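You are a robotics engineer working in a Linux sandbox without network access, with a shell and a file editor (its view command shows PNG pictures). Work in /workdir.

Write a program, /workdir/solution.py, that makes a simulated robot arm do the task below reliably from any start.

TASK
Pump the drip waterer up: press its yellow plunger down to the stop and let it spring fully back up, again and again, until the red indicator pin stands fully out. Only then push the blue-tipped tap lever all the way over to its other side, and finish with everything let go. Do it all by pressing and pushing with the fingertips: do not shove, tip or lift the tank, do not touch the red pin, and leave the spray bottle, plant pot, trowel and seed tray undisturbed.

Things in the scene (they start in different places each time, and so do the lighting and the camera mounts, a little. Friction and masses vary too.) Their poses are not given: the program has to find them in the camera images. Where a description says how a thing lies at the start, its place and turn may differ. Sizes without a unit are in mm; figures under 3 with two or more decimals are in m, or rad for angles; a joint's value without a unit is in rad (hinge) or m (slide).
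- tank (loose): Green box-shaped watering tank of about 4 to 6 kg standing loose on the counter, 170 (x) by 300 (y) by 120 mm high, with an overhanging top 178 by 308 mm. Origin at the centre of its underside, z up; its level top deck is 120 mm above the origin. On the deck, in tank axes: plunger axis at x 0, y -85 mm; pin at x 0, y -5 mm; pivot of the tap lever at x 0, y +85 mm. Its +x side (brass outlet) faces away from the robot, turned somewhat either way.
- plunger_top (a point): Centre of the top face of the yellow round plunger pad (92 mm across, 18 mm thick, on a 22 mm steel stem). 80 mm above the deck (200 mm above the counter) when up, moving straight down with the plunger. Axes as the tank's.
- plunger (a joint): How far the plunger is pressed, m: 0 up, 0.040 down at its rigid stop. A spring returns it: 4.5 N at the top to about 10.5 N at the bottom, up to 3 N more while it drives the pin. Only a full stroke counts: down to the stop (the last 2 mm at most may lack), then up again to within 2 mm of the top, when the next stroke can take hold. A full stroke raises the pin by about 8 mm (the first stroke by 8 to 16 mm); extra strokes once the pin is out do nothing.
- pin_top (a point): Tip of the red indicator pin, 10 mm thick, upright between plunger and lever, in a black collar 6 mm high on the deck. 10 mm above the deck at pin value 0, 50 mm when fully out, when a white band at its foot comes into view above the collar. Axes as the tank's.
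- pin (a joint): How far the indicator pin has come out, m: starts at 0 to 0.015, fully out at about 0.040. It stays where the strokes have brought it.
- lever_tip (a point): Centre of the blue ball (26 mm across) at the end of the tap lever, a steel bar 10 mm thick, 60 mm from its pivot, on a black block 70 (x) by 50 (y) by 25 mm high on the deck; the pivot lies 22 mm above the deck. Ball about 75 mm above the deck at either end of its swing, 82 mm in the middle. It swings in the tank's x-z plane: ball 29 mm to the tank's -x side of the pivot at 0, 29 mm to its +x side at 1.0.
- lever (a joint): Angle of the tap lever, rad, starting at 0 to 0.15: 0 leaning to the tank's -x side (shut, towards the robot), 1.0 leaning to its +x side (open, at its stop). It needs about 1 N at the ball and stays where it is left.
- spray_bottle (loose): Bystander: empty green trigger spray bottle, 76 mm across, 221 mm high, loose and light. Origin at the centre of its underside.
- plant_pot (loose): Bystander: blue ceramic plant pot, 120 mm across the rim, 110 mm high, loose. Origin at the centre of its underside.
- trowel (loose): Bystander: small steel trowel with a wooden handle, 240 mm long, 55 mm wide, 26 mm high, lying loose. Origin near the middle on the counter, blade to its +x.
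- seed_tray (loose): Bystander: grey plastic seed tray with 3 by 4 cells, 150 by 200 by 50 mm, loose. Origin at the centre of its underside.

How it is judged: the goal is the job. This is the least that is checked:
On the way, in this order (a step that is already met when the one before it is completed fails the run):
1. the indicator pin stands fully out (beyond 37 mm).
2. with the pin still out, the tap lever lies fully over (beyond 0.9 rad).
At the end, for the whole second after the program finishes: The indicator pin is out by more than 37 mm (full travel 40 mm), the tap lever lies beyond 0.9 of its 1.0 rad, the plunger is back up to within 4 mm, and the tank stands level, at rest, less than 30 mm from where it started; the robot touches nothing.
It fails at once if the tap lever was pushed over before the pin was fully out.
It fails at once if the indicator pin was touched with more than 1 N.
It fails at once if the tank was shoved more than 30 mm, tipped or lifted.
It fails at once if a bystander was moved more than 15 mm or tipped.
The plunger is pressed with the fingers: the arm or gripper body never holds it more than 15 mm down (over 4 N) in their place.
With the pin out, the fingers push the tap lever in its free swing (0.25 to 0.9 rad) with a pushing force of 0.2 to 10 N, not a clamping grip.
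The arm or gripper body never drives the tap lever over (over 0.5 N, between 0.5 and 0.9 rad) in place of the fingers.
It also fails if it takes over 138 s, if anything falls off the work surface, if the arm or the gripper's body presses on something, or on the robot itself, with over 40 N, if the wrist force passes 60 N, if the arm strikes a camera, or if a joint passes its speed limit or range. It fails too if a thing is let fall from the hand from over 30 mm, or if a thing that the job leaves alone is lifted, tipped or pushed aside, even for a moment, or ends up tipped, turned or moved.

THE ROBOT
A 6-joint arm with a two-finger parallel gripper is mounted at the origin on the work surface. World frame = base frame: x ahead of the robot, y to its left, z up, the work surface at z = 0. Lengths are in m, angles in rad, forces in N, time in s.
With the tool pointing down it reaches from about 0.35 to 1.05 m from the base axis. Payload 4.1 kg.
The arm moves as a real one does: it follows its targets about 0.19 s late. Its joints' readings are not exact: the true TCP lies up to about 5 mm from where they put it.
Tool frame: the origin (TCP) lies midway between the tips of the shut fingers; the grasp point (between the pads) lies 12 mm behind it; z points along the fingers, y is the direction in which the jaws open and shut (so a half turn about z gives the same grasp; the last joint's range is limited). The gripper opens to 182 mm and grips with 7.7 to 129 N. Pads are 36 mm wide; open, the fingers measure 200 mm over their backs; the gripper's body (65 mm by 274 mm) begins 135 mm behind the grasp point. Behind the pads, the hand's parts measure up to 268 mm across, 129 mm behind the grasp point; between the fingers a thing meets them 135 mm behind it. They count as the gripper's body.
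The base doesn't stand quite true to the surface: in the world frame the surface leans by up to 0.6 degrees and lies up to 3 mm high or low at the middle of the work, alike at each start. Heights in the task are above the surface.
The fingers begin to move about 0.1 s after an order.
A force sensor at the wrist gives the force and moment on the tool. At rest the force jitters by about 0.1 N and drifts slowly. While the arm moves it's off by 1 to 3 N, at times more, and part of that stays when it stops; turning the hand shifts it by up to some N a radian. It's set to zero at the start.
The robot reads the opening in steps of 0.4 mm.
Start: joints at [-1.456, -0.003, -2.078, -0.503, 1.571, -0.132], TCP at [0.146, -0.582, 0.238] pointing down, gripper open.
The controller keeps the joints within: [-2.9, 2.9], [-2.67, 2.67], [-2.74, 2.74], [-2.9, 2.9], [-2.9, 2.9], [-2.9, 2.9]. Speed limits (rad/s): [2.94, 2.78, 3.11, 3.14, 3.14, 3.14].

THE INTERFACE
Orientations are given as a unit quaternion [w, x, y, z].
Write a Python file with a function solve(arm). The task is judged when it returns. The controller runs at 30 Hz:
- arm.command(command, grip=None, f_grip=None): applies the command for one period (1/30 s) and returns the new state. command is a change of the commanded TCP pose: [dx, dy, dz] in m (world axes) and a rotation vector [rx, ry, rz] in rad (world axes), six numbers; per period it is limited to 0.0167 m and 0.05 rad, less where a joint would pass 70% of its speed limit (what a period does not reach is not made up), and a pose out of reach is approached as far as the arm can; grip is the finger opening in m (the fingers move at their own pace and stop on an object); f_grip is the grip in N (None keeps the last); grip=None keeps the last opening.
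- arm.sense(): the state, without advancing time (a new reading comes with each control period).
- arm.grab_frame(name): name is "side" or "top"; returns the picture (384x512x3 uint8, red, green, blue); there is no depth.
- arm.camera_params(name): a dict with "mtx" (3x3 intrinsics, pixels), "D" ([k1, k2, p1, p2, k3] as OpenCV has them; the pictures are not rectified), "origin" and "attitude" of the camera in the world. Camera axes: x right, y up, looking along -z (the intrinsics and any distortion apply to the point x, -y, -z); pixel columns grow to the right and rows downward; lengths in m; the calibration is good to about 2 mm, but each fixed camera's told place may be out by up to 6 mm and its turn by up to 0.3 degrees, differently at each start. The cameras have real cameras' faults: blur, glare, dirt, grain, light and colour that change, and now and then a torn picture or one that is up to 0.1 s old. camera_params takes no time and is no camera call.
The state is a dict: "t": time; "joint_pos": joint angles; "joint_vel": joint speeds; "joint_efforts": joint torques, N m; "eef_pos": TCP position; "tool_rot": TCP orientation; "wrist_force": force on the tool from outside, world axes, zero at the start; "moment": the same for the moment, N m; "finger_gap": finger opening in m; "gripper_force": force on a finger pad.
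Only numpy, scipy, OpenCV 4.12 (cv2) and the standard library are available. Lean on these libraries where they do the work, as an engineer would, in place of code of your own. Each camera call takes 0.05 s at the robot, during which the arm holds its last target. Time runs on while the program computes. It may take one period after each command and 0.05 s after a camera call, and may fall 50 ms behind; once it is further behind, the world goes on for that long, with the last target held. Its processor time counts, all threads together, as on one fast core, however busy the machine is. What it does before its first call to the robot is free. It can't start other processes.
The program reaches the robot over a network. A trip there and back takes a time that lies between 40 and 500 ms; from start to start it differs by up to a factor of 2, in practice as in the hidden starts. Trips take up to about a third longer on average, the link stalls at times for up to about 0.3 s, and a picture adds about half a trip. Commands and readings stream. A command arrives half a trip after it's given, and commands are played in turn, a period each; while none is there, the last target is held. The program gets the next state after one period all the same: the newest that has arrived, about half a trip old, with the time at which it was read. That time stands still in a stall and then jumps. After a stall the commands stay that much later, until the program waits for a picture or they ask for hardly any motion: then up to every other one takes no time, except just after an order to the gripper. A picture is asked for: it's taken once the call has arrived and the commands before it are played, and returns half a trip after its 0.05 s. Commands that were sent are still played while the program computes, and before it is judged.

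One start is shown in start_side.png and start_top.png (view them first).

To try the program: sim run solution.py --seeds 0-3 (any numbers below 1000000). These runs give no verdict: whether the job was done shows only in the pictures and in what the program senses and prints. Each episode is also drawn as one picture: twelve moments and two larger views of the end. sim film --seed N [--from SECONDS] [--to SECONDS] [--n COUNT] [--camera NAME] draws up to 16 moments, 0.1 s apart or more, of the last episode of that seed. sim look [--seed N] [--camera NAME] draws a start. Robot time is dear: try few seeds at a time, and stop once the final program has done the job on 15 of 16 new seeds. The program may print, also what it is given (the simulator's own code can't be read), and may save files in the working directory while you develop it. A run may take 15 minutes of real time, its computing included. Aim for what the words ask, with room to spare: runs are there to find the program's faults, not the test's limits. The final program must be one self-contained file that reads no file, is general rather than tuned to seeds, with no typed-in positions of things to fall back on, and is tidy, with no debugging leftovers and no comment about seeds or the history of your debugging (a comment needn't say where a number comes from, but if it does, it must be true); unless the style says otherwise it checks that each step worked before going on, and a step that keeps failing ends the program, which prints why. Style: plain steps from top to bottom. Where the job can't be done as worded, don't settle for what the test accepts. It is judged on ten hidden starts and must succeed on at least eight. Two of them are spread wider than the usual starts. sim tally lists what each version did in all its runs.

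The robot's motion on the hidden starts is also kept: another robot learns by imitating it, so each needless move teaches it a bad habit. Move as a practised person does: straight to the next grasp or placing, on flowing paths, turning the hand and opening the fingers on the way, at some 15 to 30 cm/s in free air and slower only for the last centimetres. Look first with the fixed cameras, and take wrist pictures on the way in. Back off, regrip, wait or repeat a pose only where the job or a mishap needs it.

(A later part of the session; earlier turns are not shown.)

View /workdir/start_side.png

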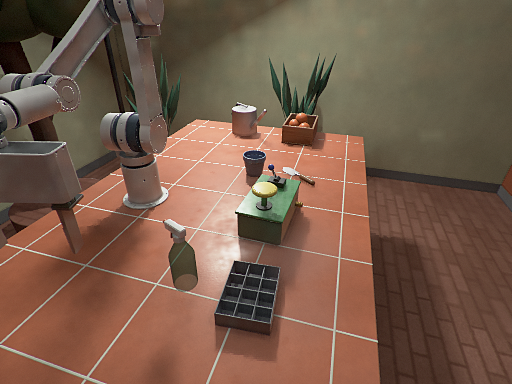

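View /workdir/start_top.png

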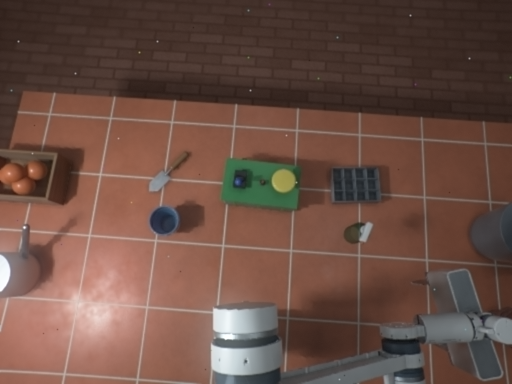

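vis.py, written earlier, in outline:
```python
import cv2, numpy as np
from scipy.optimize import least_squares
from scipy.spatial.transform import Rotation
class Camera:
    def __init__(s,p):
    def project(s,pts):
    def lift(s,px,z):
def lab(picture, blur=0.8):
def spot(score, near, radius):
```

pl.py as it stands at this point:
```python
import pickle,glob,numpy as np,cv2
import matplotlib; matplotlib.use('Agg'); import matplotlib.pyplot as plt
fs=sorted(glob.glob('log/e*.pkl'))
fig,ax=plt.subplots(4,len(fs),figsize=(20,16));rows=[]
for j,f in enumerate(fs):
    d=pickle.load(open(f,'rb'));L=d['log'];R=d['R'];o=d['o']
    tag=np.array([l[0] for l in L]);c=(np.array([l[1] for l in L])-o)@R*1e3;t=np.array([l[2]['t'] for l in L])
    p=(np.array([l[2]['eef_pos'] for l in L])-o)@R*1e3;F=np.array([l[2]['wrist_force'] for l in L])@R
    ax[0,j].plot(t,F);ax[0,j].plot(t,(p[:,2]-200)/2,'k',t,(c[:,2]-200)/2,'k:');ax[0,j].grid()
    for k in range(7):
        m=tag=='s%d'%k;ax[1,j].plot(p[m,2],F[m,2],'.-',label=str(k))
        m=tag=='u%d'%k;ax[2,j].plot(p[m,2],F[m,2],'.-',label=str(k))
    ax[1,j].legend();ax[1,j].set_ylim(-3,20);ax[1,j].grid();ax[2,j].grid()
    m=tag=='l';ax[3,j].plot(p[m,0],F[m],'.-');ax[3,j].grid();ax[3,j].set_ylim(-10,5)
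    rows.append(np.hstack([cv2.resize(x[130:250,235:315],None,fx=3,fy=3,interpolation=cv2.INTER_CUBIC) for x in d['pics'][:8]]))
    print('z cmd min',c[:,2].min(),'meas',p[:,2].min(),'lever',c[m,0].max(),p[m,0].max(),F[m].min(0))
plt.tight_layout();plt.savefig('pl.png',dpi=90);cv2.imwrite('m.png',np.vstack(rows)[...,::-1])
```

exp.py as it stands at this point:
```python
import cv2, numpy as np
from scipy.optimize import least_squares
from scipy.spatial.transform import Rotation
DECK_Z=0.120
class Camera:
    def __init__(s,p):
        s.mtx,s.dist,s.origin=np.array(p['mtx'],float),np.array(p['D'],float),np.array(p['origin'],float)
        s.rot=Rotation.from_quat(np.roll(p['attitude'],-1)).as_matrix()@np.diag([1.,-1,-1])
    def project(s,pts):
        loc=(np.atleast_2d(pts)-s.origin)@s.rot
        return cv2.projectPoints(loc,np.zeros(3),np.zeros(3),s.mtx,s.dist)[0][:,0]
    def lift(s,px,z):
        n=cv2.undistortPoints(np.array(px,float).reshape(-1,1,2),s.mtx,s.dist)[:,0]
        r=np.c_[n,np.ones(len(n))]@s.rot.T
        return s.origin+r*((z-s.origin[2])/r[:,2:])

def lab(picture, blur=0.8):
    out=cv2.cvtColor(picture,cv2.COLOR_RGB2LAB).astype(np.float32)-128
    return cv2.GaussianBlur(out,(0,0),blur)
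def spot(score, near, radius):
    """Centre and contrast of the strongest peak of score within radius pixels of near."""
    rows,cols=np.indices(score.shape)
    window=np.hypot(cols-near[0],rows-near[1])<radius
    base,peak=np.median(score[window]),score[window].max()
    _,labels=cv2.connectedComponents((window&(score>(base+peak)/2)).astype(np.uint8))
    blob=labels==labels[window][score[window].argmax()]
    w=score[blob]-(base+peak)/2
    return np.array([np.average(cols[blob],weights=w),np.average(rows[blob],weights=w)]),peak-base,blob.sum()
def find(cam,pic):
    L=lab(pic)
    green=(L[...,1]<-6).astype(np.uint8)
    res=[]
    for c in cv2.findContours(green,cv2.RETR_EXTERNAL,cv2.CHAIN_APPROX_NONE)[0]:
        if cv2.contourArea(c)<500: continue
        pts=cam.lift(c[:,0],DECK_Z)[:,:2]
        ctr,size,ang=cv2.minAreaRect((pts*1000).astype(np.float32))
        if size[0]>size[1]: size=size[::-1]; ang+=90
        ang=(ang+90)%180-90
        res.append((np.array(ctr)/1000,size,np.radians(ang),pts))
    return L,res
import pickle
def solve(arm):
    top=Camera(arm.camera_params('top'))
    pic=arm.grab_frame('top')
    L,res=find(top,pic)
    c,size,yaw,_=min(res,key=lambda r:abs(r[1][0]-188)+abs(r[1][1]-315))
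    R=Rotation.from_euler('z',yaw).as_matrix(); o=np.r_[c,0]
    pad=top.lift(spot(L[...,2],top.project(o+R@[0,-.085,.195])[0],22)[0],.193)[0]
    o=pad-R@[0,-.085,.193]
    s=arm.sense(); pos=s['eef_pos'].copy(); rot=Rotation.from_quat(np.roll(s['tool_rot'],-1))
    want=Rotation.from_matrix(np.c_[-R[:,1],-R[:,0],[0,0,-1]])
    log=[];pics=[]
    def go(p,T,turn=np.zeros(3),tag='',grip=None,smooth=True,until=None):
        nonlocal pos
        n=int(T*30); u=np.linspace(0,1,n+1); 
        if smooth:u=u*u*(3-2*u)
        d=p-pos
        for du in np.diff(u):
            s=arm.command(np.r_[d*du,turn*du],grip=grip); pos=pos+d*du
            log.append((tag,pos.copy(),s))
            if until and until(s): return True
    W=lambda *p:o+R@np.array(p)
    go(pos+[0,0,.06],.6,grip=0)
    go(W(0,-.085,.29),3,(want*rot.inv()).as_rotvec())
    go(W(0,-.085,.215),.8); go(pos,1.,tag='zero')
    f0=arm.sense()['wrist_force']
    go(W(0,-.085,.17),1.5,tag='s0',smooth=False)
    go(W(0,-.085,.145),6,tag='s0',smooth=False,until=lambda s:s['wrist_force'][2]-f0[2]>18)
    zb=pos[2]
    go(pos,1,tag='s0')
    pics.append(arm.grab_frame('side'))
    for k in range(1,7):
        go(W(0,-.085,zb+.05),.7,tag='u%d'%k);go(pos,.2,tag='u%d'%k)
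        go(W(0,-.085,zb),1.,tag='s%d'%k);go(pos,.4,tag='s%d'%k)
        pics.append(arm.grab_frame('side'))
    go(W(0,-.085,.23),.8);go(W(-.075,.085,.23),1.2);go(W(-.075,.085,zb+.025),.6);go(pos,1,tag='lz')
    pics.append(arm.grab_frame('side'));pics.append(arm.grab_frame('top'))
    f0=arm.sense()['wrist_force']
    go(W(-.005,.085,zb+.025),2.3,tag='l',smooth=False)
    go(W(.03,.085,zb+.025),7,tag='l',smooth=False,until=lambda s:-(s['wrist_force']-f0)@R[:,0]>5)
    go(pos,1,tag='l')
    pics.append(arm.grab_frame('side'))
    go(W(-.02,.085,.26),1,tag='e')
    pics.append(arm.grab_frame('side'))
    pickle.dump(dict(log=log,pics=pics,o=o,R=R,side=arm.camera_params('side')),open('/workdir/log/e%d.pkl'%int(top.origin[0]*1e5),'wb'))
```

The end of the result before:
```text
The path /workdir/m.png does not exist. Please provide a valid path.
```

```bash
cd /workdir; cat > plot.py <<'E'
import cv2,numpy as np
COL=[(200,0,0),(0,150,0),(0,0,220),(0,160,220),(200,0,200),(160,160,0),(0,0,0),(120,120,120)]
def plot(curves,yl=None,xl=None,W=950,H=400,title='',dots=True):
    im=np.full((H,W,3),255,np.uint8)
    curves=[c for c in curves if len(c[0])]
    X=np.concatenate([c[0] for c in curves]);Y=np.concatenate([c[1] for c in curves])
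    xl=xl or (X.min(),X.max());yl=yl or (Y.min(),Y.max())
    fx=lambda x:40+(x-xl[0])/(xl[1]-xl[0])*(W-50);fy=lambda y:H-20-(y-yl[0])/(yl[1]-yl[0])*(H-30)
    def ticks(a,b):
        s=min([m*10.**e for e in range(-3,4) for m in(1,2,5) if (b-a)/(m*10.**e)<=14]);return np.arange(np.ceil(a/s)*s,b,s)
    for x in ticks(*xl):cv2.line(im,(int(fx(x)),0),(int(fx(x)),H-20),(225,)*3);cv2.putText(im,'%g'%round(x,3),(int(fx(x))-10,H-5),0,.4,0)
    for y in ticks(*yl):cv2.line(im,(40,int(fy(y))),(W,int(fy(y))),(225,)*3);cv2.putText(im,'%g'%round(y,3),(2,int(fy(y))+4),0,.4,0)
    for i,(x,y) in enumerate(curves):
        P=np.c_[fx(np.array(x)),fy(np.array(y))].astype(np.int32);cv2.polylines(im,[P],False,COL[i%8],1,cv2.LINE_AA)
        if dots:
            for p in P:cv2.circle(im,tuple(map(int,p)),2,COL[i%8],-1)
        cv2.putText(im,str(i),(W-200+20*i,15),0,.5,COL[i%8],2)
    cv2.putText(im,title,(60,15),0,.5,0);return im
E
cat > pl.py <<'E'
import pickle,glob,numpy as np,cv2
from plot import plot
fs=sorted(glob.glob('log/e*.pkl'));rows=[];cols=[]
for j,f in enumerate(fs):
    d=pickle.load(open(f,'rb'));L=d['log'];R=d['R'];o=d['o']
    tag=np.array([l[0] for l in L]);c=(np.array([l[1] for l in L])-o)@R*1e3;t=np.array([l[2]['t'] for l in L])
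    p=(np.array([l[2]['eef_pos'] for l in L])-o)@R*1e3;F=np.array([l[2]['wrist_force'] for l in L])@R
    m=tag=='l'
    cols.append(np.vstack([plot([(t,F[:,i]) for i in range(3)]+[(t,(p[:,2]-200)/2),(t,(c[:,2]-200)/2)],yl=(-25,50),dots=False),
    plot([(p[tag=='s%d'%k,2],F[tag=='s%d'%k,2]) for k in range(7)],yl=(-3,20)),
    plot([(p[tag=='u%d'%k,2],F[tag=='u%d'%k,2]) for k in range(1,7)]),
    plot([(p[m,0],F[m,i]) for i in range(3)])]))
    rows.append(np.hstack([cv2.resize(x[140:240,235:315],None,fx=3,fy=3,interpolation=cv2.INTER_CUBIC) for x in d['pics'][:8]]))
    print('z cmd min',c[:,2].min(),'meas',p[:,2].min(),'lever',c[m,0].max(),p[m,0].max(),F[m].min(0))
    i=np.where(tag=='s0')[0]; i=i[F[i,2]>11][:45]
    print(np.c_[t[i],c[i,2],p[i,2],F[i]].round(2))
cv2.imwrite('pl.png',np.hstack(cols));cv2.imwrite('m.png',np.vstack(rows)[...,::-1])
E
python3 pl.py
```

View /workdir/pl.png

View /workdir/m.png

```text
z cmd min 156.66666666666717 meas 161.20055462603983 lever 6.333333333332535 5.632490340900539 [-16.80764602  -1.37682309  -2.06275215]
[[  9.72 160.97 165.53  -8.93  -0.59  11.25]
 [  9.75 160.83 165.4   -9.13  -0.62  11.05]
 [ 10.02 159.72 164.29  -9.63  -0.48  11.03]
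 [ 10.05 159.58 164.16  -9.46  -0.6   11.31]
 [ 10.08 159.44 164.02  -9.52  -0.57  11.07]
 [ 10.22 158.89 163.47  -9.57  -0.71  11.02]
 [ 10.37 158.19 162.84  -9.69  -0.83  11.06]
 [ 10.43 157.92 162.57  -9.73  -0.81  11.26]
 [ 10.47 157.78 162.43  -9.88  -0.79  11.03]
 [ 10.5  157.64 162.3   -9.89  -0.78  11.12]
 [ 10.7  156.94 161.47  -9.5   -0.35  11.4 ]
 [ 10.73 156.81 161.42 -13.44   0.71  16.91]
 [ 10.77 156.67 161.41 -15.64   1.27  19.45]
 [ 10.8  156.67 161.39 -16.94   1.81  20.9 ]
 [ 10.81 156.67 161.39 -17.11   2.09  21.06]
 [ 10.81 156.67 161.39 -17.11   2.09  21.06]
 [ 10.82 156.67 161.38 -17.31   1.98  21.33]
 [ 10.86 156.67 161.37 -18.92   2.56  23.36]
 [ 10.89 156.67 161.35 -20.45   3.05  25.54]
 [ 10.92 156.67 161.33 -21.96   3.51  27.51]
 [ 10.96 156.67 161.32 -22.9    5.4   29.43]
 [ 10.99 156.67 161.3  -23.72   6.4   30.99]
 [ 11.02 156.67 161.34 -19.17   5.17  26.7 ]
 [ 11.03 156.67 161.35 -19.44   5.24  26.44]
 [ 11.03 156.67 161.35 -19.44   5.24  26.44]
 [ 11.03 156.67 161.35 -19.44   5.24  26.44]
 [ 11.05 156.67 161.34 -20.04   5.79  27.81]
 [ 11.08 156.67 161.3  -21.79   6.38  31.3 ]
 [ 11.12 156.67 161.3  -21.77   6.76  31.49]
 [ 11.15 156.67 161.29 -21.76   6.98  31.82]
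 [ 11.18 156.67 161.28 -22.22   7.18  33.42]
 [ 11.22 156.67 161.28 -22.7    7.67  34.52]
 [ 11.25 156.67 161.27 -23.36   7.79  35.11]
 [ 11.47 156.67 161.23 -25.42   8.78  41.31]
 [ 11.5  156.67 161.22 -25.69   8.76  41.93]
 [ 11.5  156.67 161.22 -25.69   8.76  41.93]
 [ 11.53 156.67 161.22 -25.63   8.93  42.21]
 [ 11.57 156.67 161.22 -25.96   8.96  42.45]
 [ 11.6  156.67 161.21 -25.98   9.11  42.66]
 [ 11.63 156.67 161.22 -26.05   9.23  42.63]
 [ 11.67 156.67 161.22 -25.99   9.14  42.79]
 [ 11.7  156.67 161.21 -26.04   9.21  42.83]
 [ 11.72 156.67 161.21 -25.91   9.08  43.02]]
z cmd min 156.944444444445 meas 161.05276102384175 lever 12.166666666668545 11.728916391728974 [-13.85709539  -1.28643725  -1.54376793]
[[  9.28 162.22 166.02  -7.32  -2.95  11.09]
 [  9.65 160.69 164.47  -7.17  -3.65  11.05]
 [  9.78 160.14 163.95  -7.46  -3.61  11.01]
 [  9.81 160.   163.81  -7.43  -3.77  11.03]
 [  9.84 159.86 163.67  -7.31  -3.61  11.29]
 [  9.88 159.72 163.54  -7.5   -3.51  11.14]
 [  9.89 159.58 163.47  -7.72  -3.81  11.09]
 [  9.93 159.44 163.33  -7.3   -3.57  11.14]
 [  9.96 159.31 163.18  -7.56  -3.82  11.23]
 [  9.99 159.17 163.05  -7.75  -3.57  11.19]
 [ 10.07 158.89 162.74  -7.6   -3.67  11.23]
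 [ 10.1  158.75 162.6   -7.52  -3.69  11.49]
 [ 10.13 158.61 162.46  -7.37  -3.52  11.1 ]
 [ 10.17 158.47 162.32  -7.8   -3.37  11.42]
 [ 10.2  158.33 162.19  -7.67  -3.59  11.29]
 [ 10.24 158.19 162.01  -7.85  -3.59  11.61]
 [ 10.28 158.06 161.88  -7.66  -4.06  11.48]
 [ 10.31 157.92 161.74  -7.46  -3.48  11.32]
 [ 10.34 157.78 161.6   -7.47  -1.9   11.36]
 [ 10.38 157.64 161.46  -7.4   -1.87  11.54]
 [ 10.38 157.5  161.46  -7.4   -1.87  11.54]
 [ 10.38 157.36 161.46  -7.4   -1.87  11.54]
 [ 10.41 157.22 161.33  -7.83  -1.68  11.59]
 [ 10.44 157.08 161.26 -11.6   -1.2   17.51]
 [ 10.48 156.94 161.24 -14.45  -1.29  21.06]
 [ 10.51 156.94 161.22 -16.42  -1.09  23.04]
 [ 10.6  156.94 161.17 -20.94  -0.8   28.92]
 [ 10.63 156.94 161.18 -18.2   -1.29  27.85]
 [ 10.67 156.94 161.2  -17.46  -1.01  26.01]
 [ 10.71 156.94 161.16 -19.62  -0.93  29.91]
 [ 10.74 156.94 161.16 -19.32  -0.96  30.35]
 [ 10.78 156.94 161.16 -20.07  -0.83  31.09]
 [ 10.81 156.94 161.15 -20.66  -0.87  32.49]
 [ 10.84 156.94 161.14 -20.91  -0.7   33.21]
 [ 10.87 156.94 161.13 -21.48  -0.71  34.16]
 [ 10.89 156.94 161.14 -21.45  -0.64  35.22]
 [ 10.92 156.94 161.12 -21.94  -0.64  35.65]
 [ 10.96 156.94 161.11 -22.    -0.35  36.44]
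 [ 10.99 156.94 161.11 -22.6   -0.3   37.44]
 [ 11.03 156.94 161.09 -22.89  -0.54  38.9 ]
 [ 11.07 156.94 161.08 -23.25  -0.25  39.69]
 [ 11.1  156.94 161.08 -23.59  -0.71  40.57]
 [ 11.13 156.94 161.08 -24.19  -0.76  41.57]
 [ 11.17 156.94 161.08 -24.67  -0.47  41.92]
 [ 11.22 156.94 161.07 -24.82  -0.34  41.95]]
```

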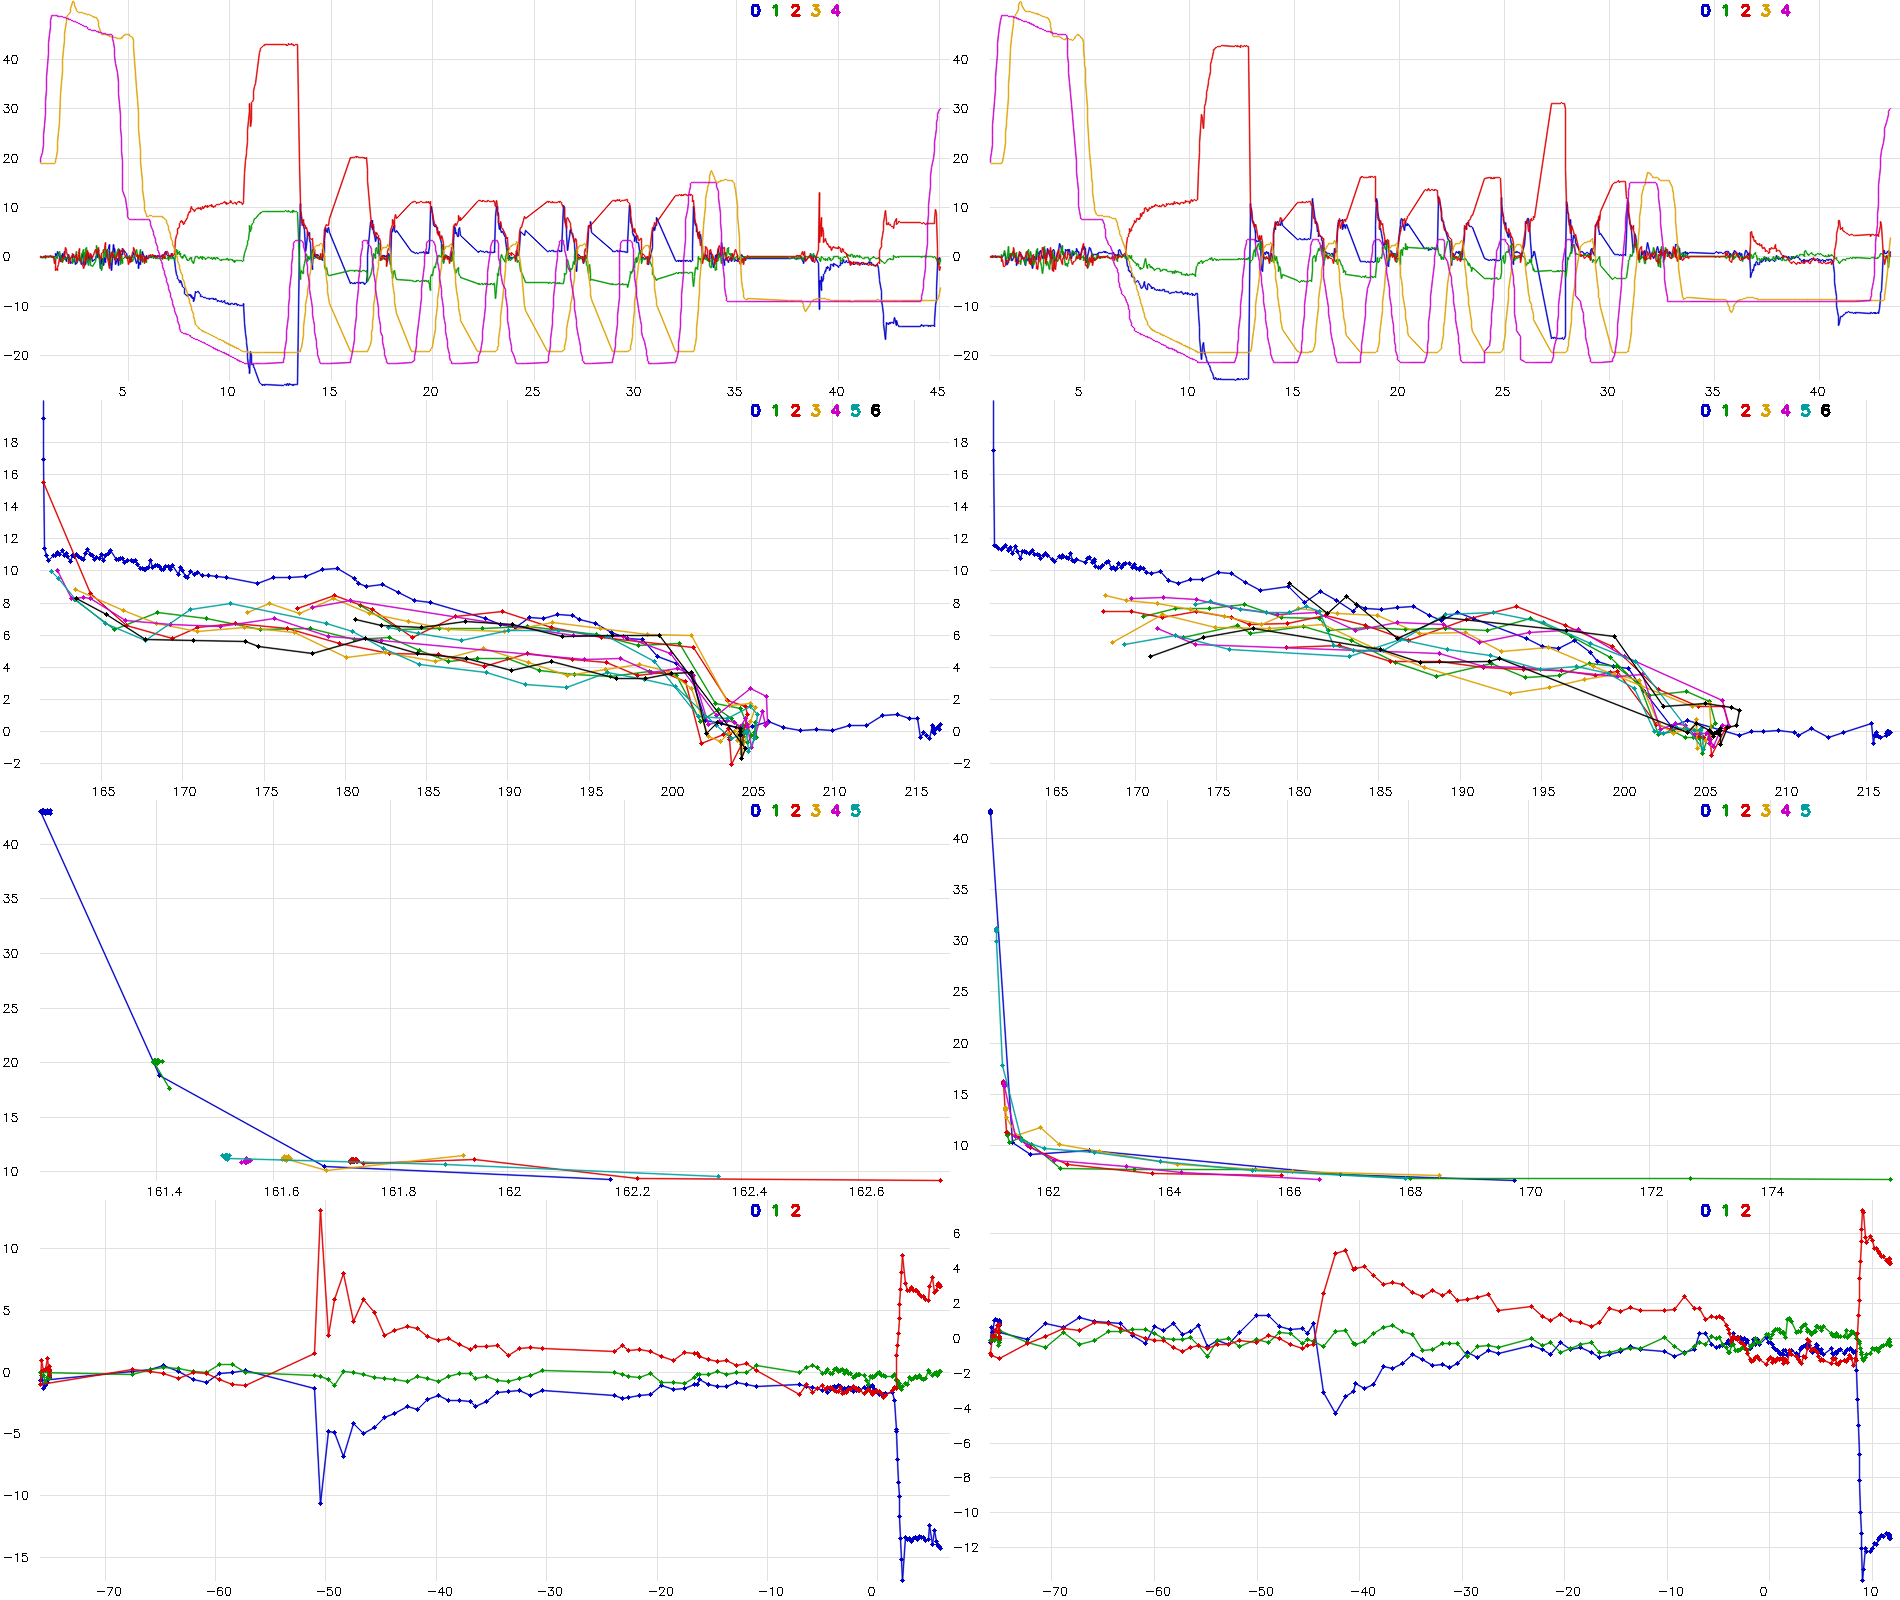

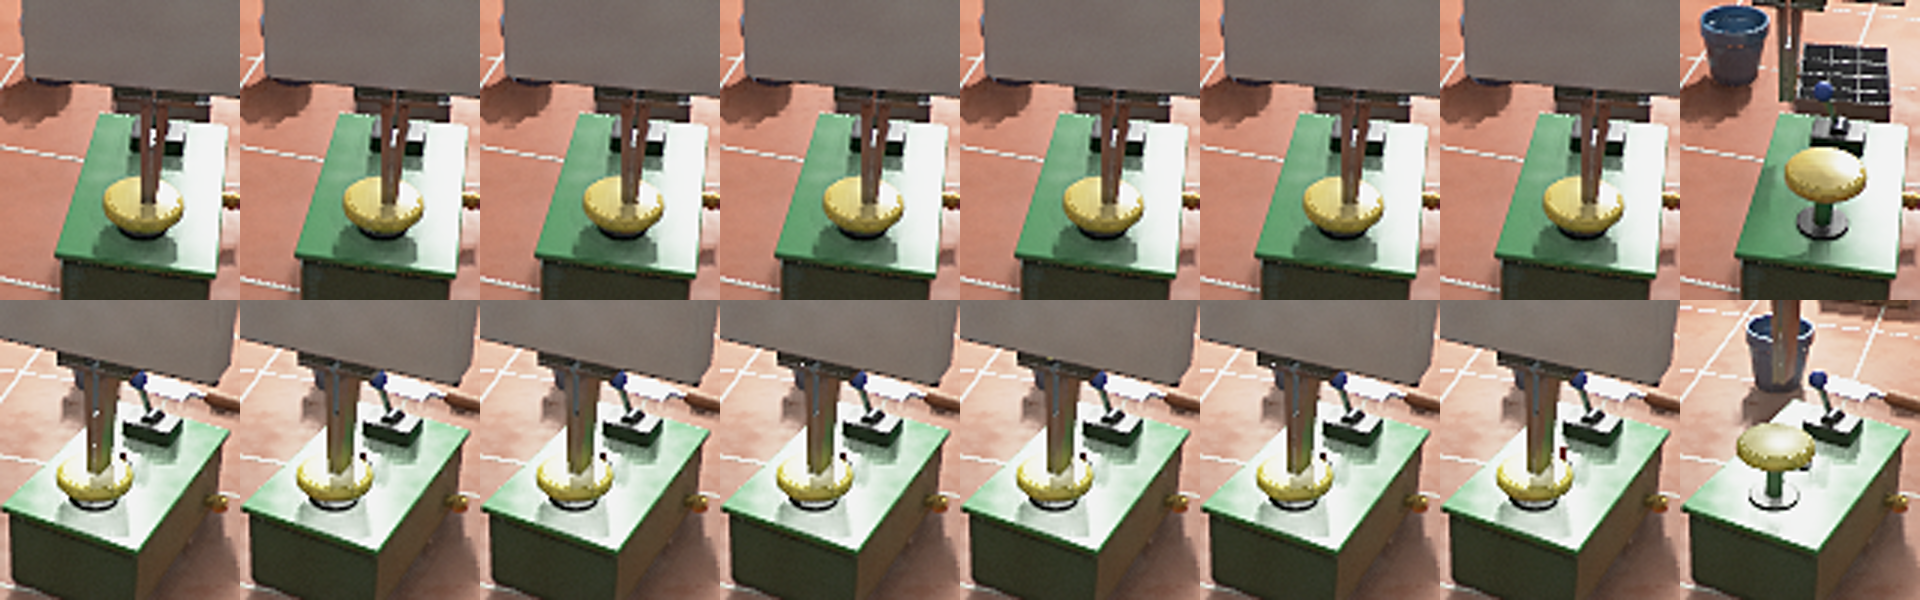

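```bash
cd /workdir; cat > z.py <<'E'
import pickle,numpy as np,cv2
from vis import *
from plot import plot
d=pickle.load(open('log/e25995.pkl','rb'));cam=Camera(d['side']);R=d['R'];o=d['o']
P=cam.project([o+R@[0,-.005,.12+h] for h in (0,.01,.05)]);print(P)
u,v=P[2].astype(int)
cv2.imwrite('m.png',np.hstack([cv2.resize(x[v-15:v+25,u-12:u+12],None,fx=10,fy=10,interpolation=cv2.INTER_NEAREST) for x in d['pics'][:8]])[...,::-1])
L=d['log'];tag=np.array([l[0] for l in L]);c=(np.array([l[1] for l in L])-o)@R*1e3;t=np.array([l[2]['t'] for l in L])
p=(np.array([l[2]['eef_pos'] for l in L])-o)@R*1e3;F=np.array([l[2]['wrist_force'] for l in L])@R
m=(t>4)&(t<22)
cv2.imwrite('pl.png',np.vstack([plot([(t[m],p[m,2]),(t[m],c[m,2])],W=1900,yl=(150,220)),plot([(t[m],p[m,0]),(t[m],p[m,1]+85)],W=1900,yl=(-8,8)),plot([(t[m],F[m,i]) for i in range(3)],W=1900,yl=(-12,15)),
plot([(t[t>31],p[t>31,i]-c[t>31,i]) for i in range(3)],W=1900,yl=(-10,10))]))
E
python3 z.py
```

View /workdir/m.png

View /workdir/pl.png

```text
[[276.27354308 194.36557214]
 [276.37128448 192.12197281]
 [276.77061274 182.93744931]]
```

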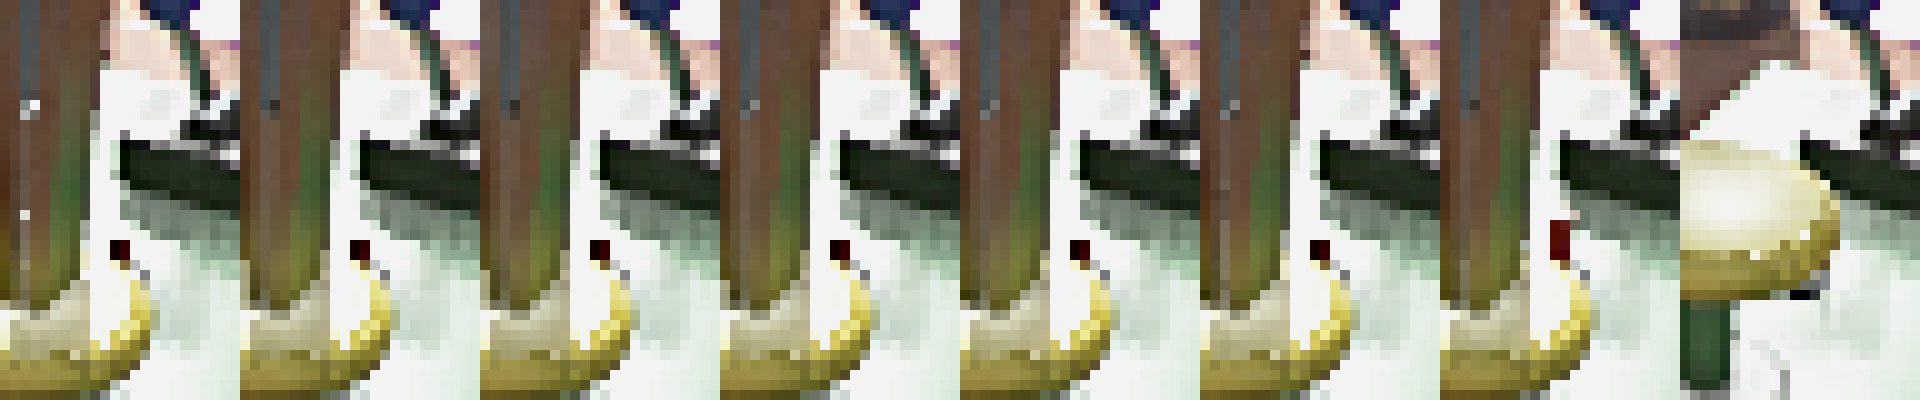

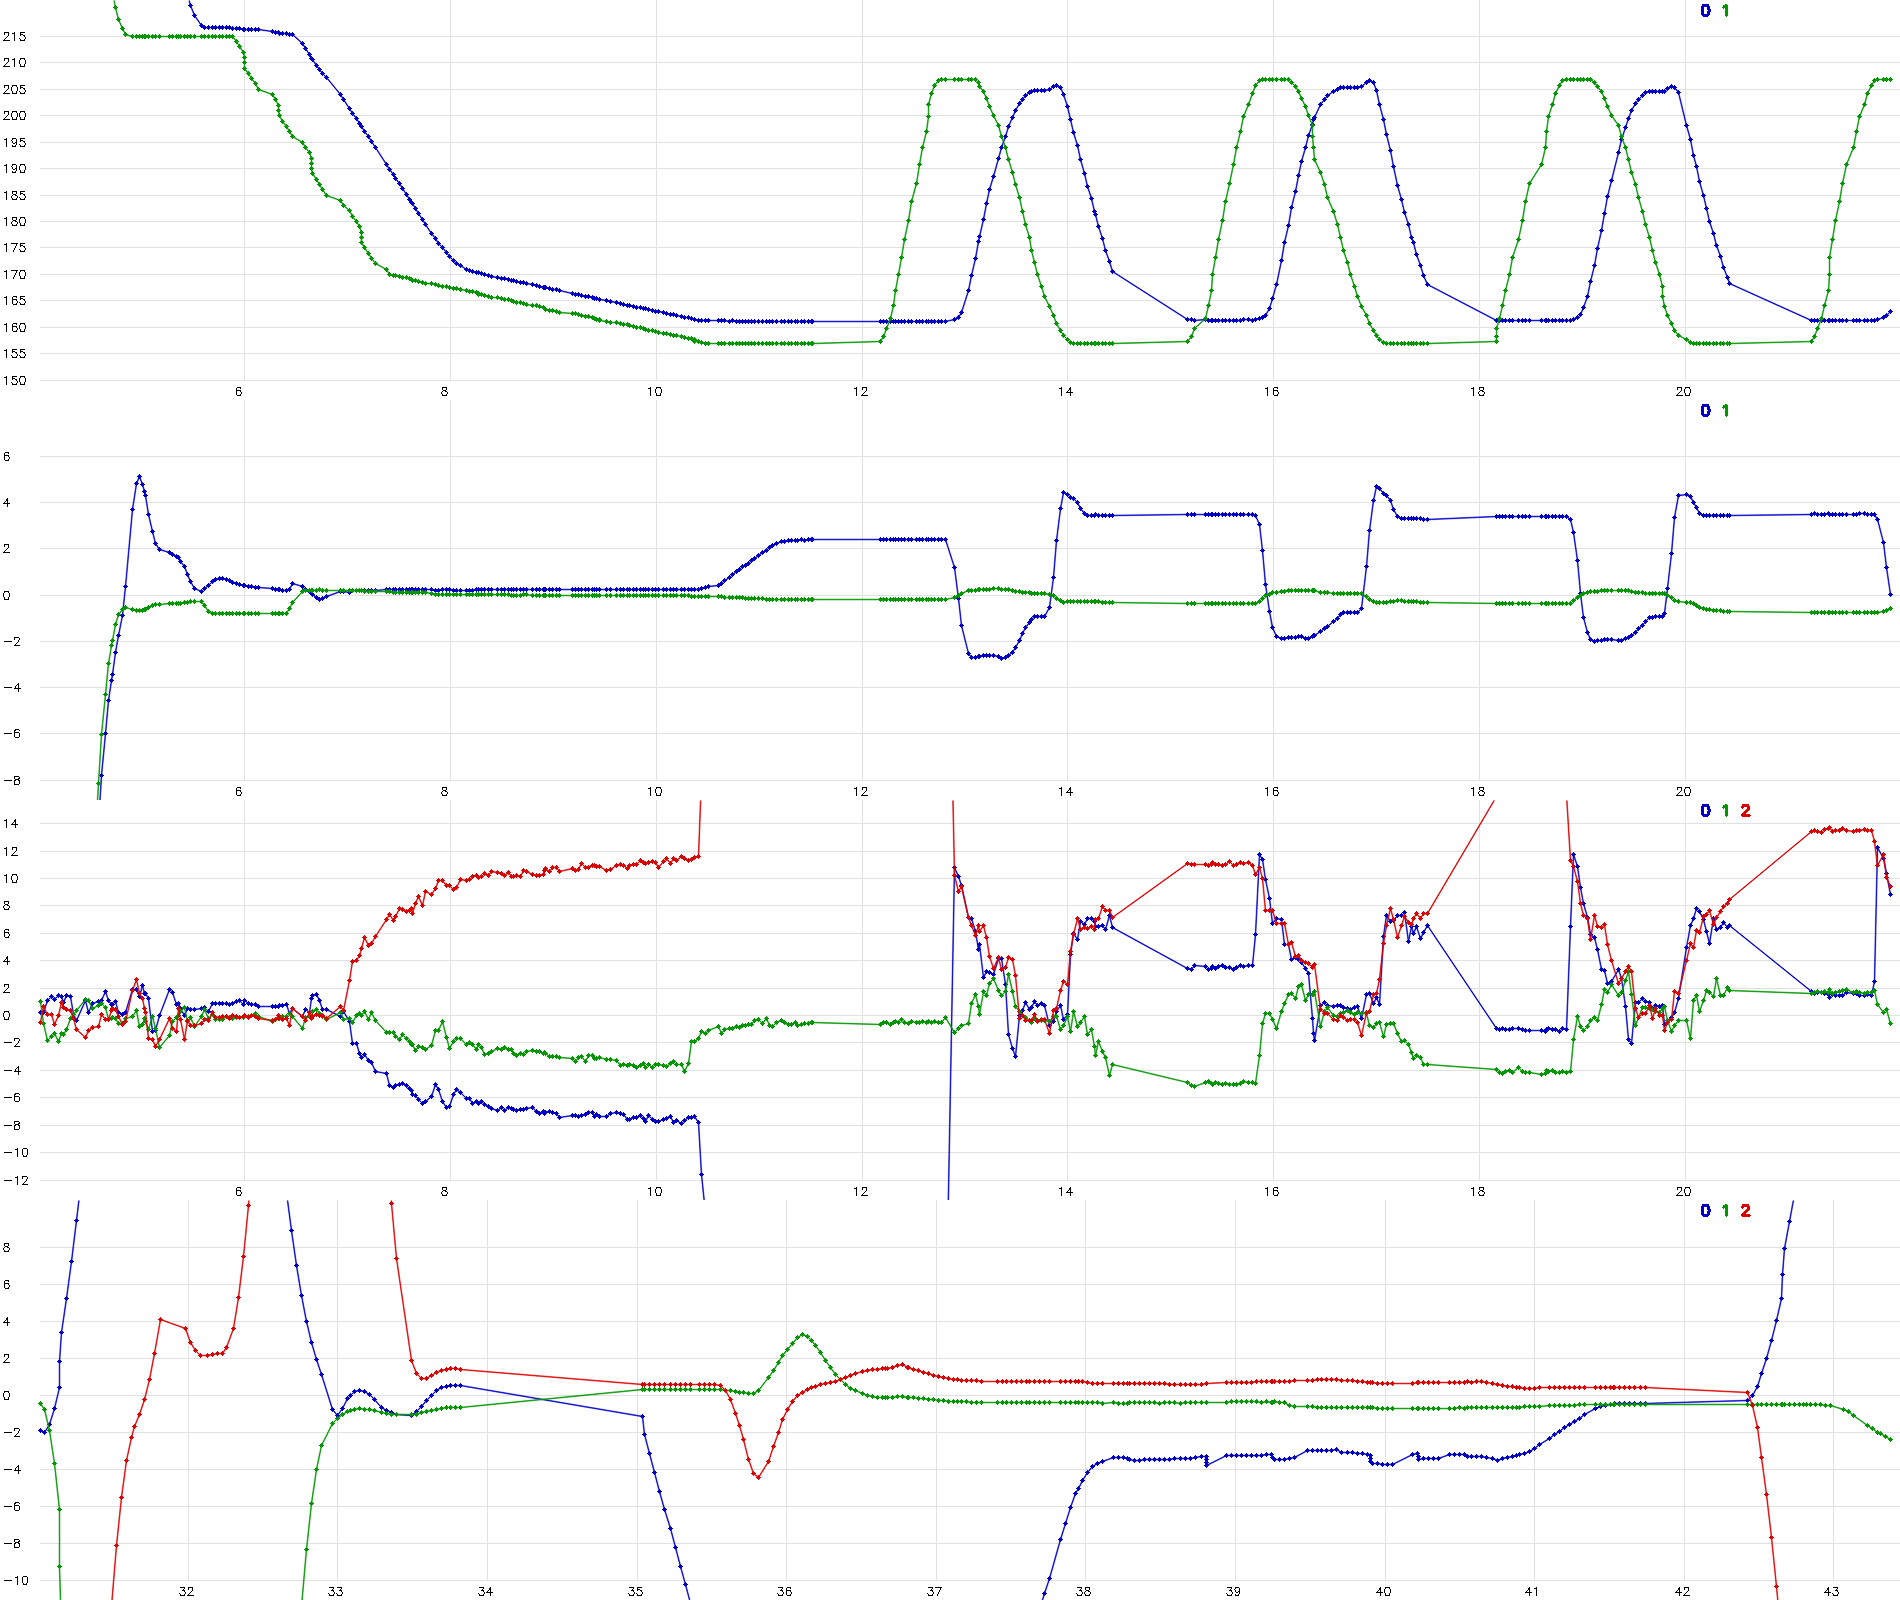

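```bash
cd /workdir; python3 - <<'E'
s=open('exp.py').read()
a=s.index("    go(W(0,-.085,.29),3"); b=s.index("    pickle.dump")
s=s[:a]+'''    X=-.012
    go(W(X,-.085,.29),3,(want*rot.inv()).as_rotvec())
    go(W(X,-.085,.215),.8); go(pos,.5,tag='zero')
    pics.append(arm.grab_frame('side'))
    f0=arm.sense()['wrist_force']
    go(W(X,-.085,.168),1.5,tag='s0',smooth=False)
    go(W(X,-.085,.145),9,tag='s0',smooth=False,until=lambda s:s['wrist_force'][2]-f0[2]>15)
    zb=arm.sense()['eef_pos'][2]
    go(pos,.5,tag='s0')
    pics.append(arm.grab_frame('side'))
    for k,(h,dw) in enumerate([(.06,1.5),(.06,0.04),(.047,1.5),(.052,0.04),(.06,.3),(.06,1),(.06,1)],1):
        go(W(X,-.085,zb+h),.7,tag='u%d'%k);go(pos,dw,tag='u%d'%k)
        go(W(X,-.085,zb-.002),1.3,tag='s%d'%k);go(pos,.6,tag='s%d'%k)
        go(W(X,-.085,zb-.006),2,tag='s%d'%k,smooth=False,until=lambda s:s['wrist_force'][2]-f0[2]>14)
        pics.append(arm.grab_frame('side'))
    go(W(X,-.085,.26),1,tag='e');go(pos,.6)
    pics.append(arm.grab_frame('side'))
'''+s[b:].replace('log/e','log/f')
open('exp2.py','w').write(s)
E
sim run exp2.py --seeds 5,1
cat > z.py <<'E'
import pickle,numpy as np,cv2,glob,sys
from vis import *
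from plot import plot
rows=[];cols=[]
for f in sorted(glob.glob('log/%s*.pkl'%sys.argv[1])):
    d=pickle.load(open(f,'rb'));cam=Camera(d['side']);R=d['R'];o=d['o']
    P=cam.project([o+R@[0,-.005,.12+h] for h in (0,.01,.05)]);print(P)
    u,v=P[2].astype(int)
    rows.append(np.hstack([cv2.resize(x[v-15:v+25,u-12:u+12],None,fx=8,fy=8,interpolation=cv2.INTER_NEAREST) for x in d['pics']])[...,::-1])
    L=d['log'];tag=np.array([l[0] for l in L]);c=(np.array([l[1] for l in L])-o)@R*1e3;t=np.array([l[2]['t'] for l in L])
    p=(np.array([l[2]['eef_pos'] for l in L])-o)@R*1e3;F=np.array([l[2]['wrist_force'] for l in L])@R
    m=t>4; v=np.r_[0,np.diff(p[:,2])]
    cols.append(np.vstack([plot([(t[m],p[m,2]),(t[m],c[m,2])],yl=(150,230),dots=False),plot([(t[m],F[m,i]) for i in range(3)],dots=False),
    plot([(p[(tag=='s%d'%k)&(v<0),2],F[(tag=='s%d'%k)&(v<0),2]) for k in range(8)],yl=(-3,16),H=600)]))
cv2.imwrite('m.png',np.vstack(rows));cv2.imwrite('pl.png',np.hstack(cols))
E
python3 z.py f
```

View /workdir/m.png

View /workdir/pl.png

```text
seed 5: ran (45.39 s)
  peaks (forces smoothed over 0.04 s; joint_speed as a share of its limit): {'wrist_N': 36.66, 'joint_speed': 0.3}
seed 1: ran (46.5 s)
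  peaks (forces smoothed over 0.04 s; joint_speed as a share of its limit): {'wrist_N': 53.95, 'joint_speed': 0.34}
seed 1 drawn, picture: /workdir/pics/film_20_1.png
seed 5 drawn, picture: /workdir/pics/film_20_5.png
2 run
[[254.53471345 165.06279378]
 [254.45847493 163.07976373]
 [254.14752847 154.99055738]]
[[281.09826735 208.21330576]
 [281.14155515 205.93233141]
 [281.31801049 196.58228822]]
```

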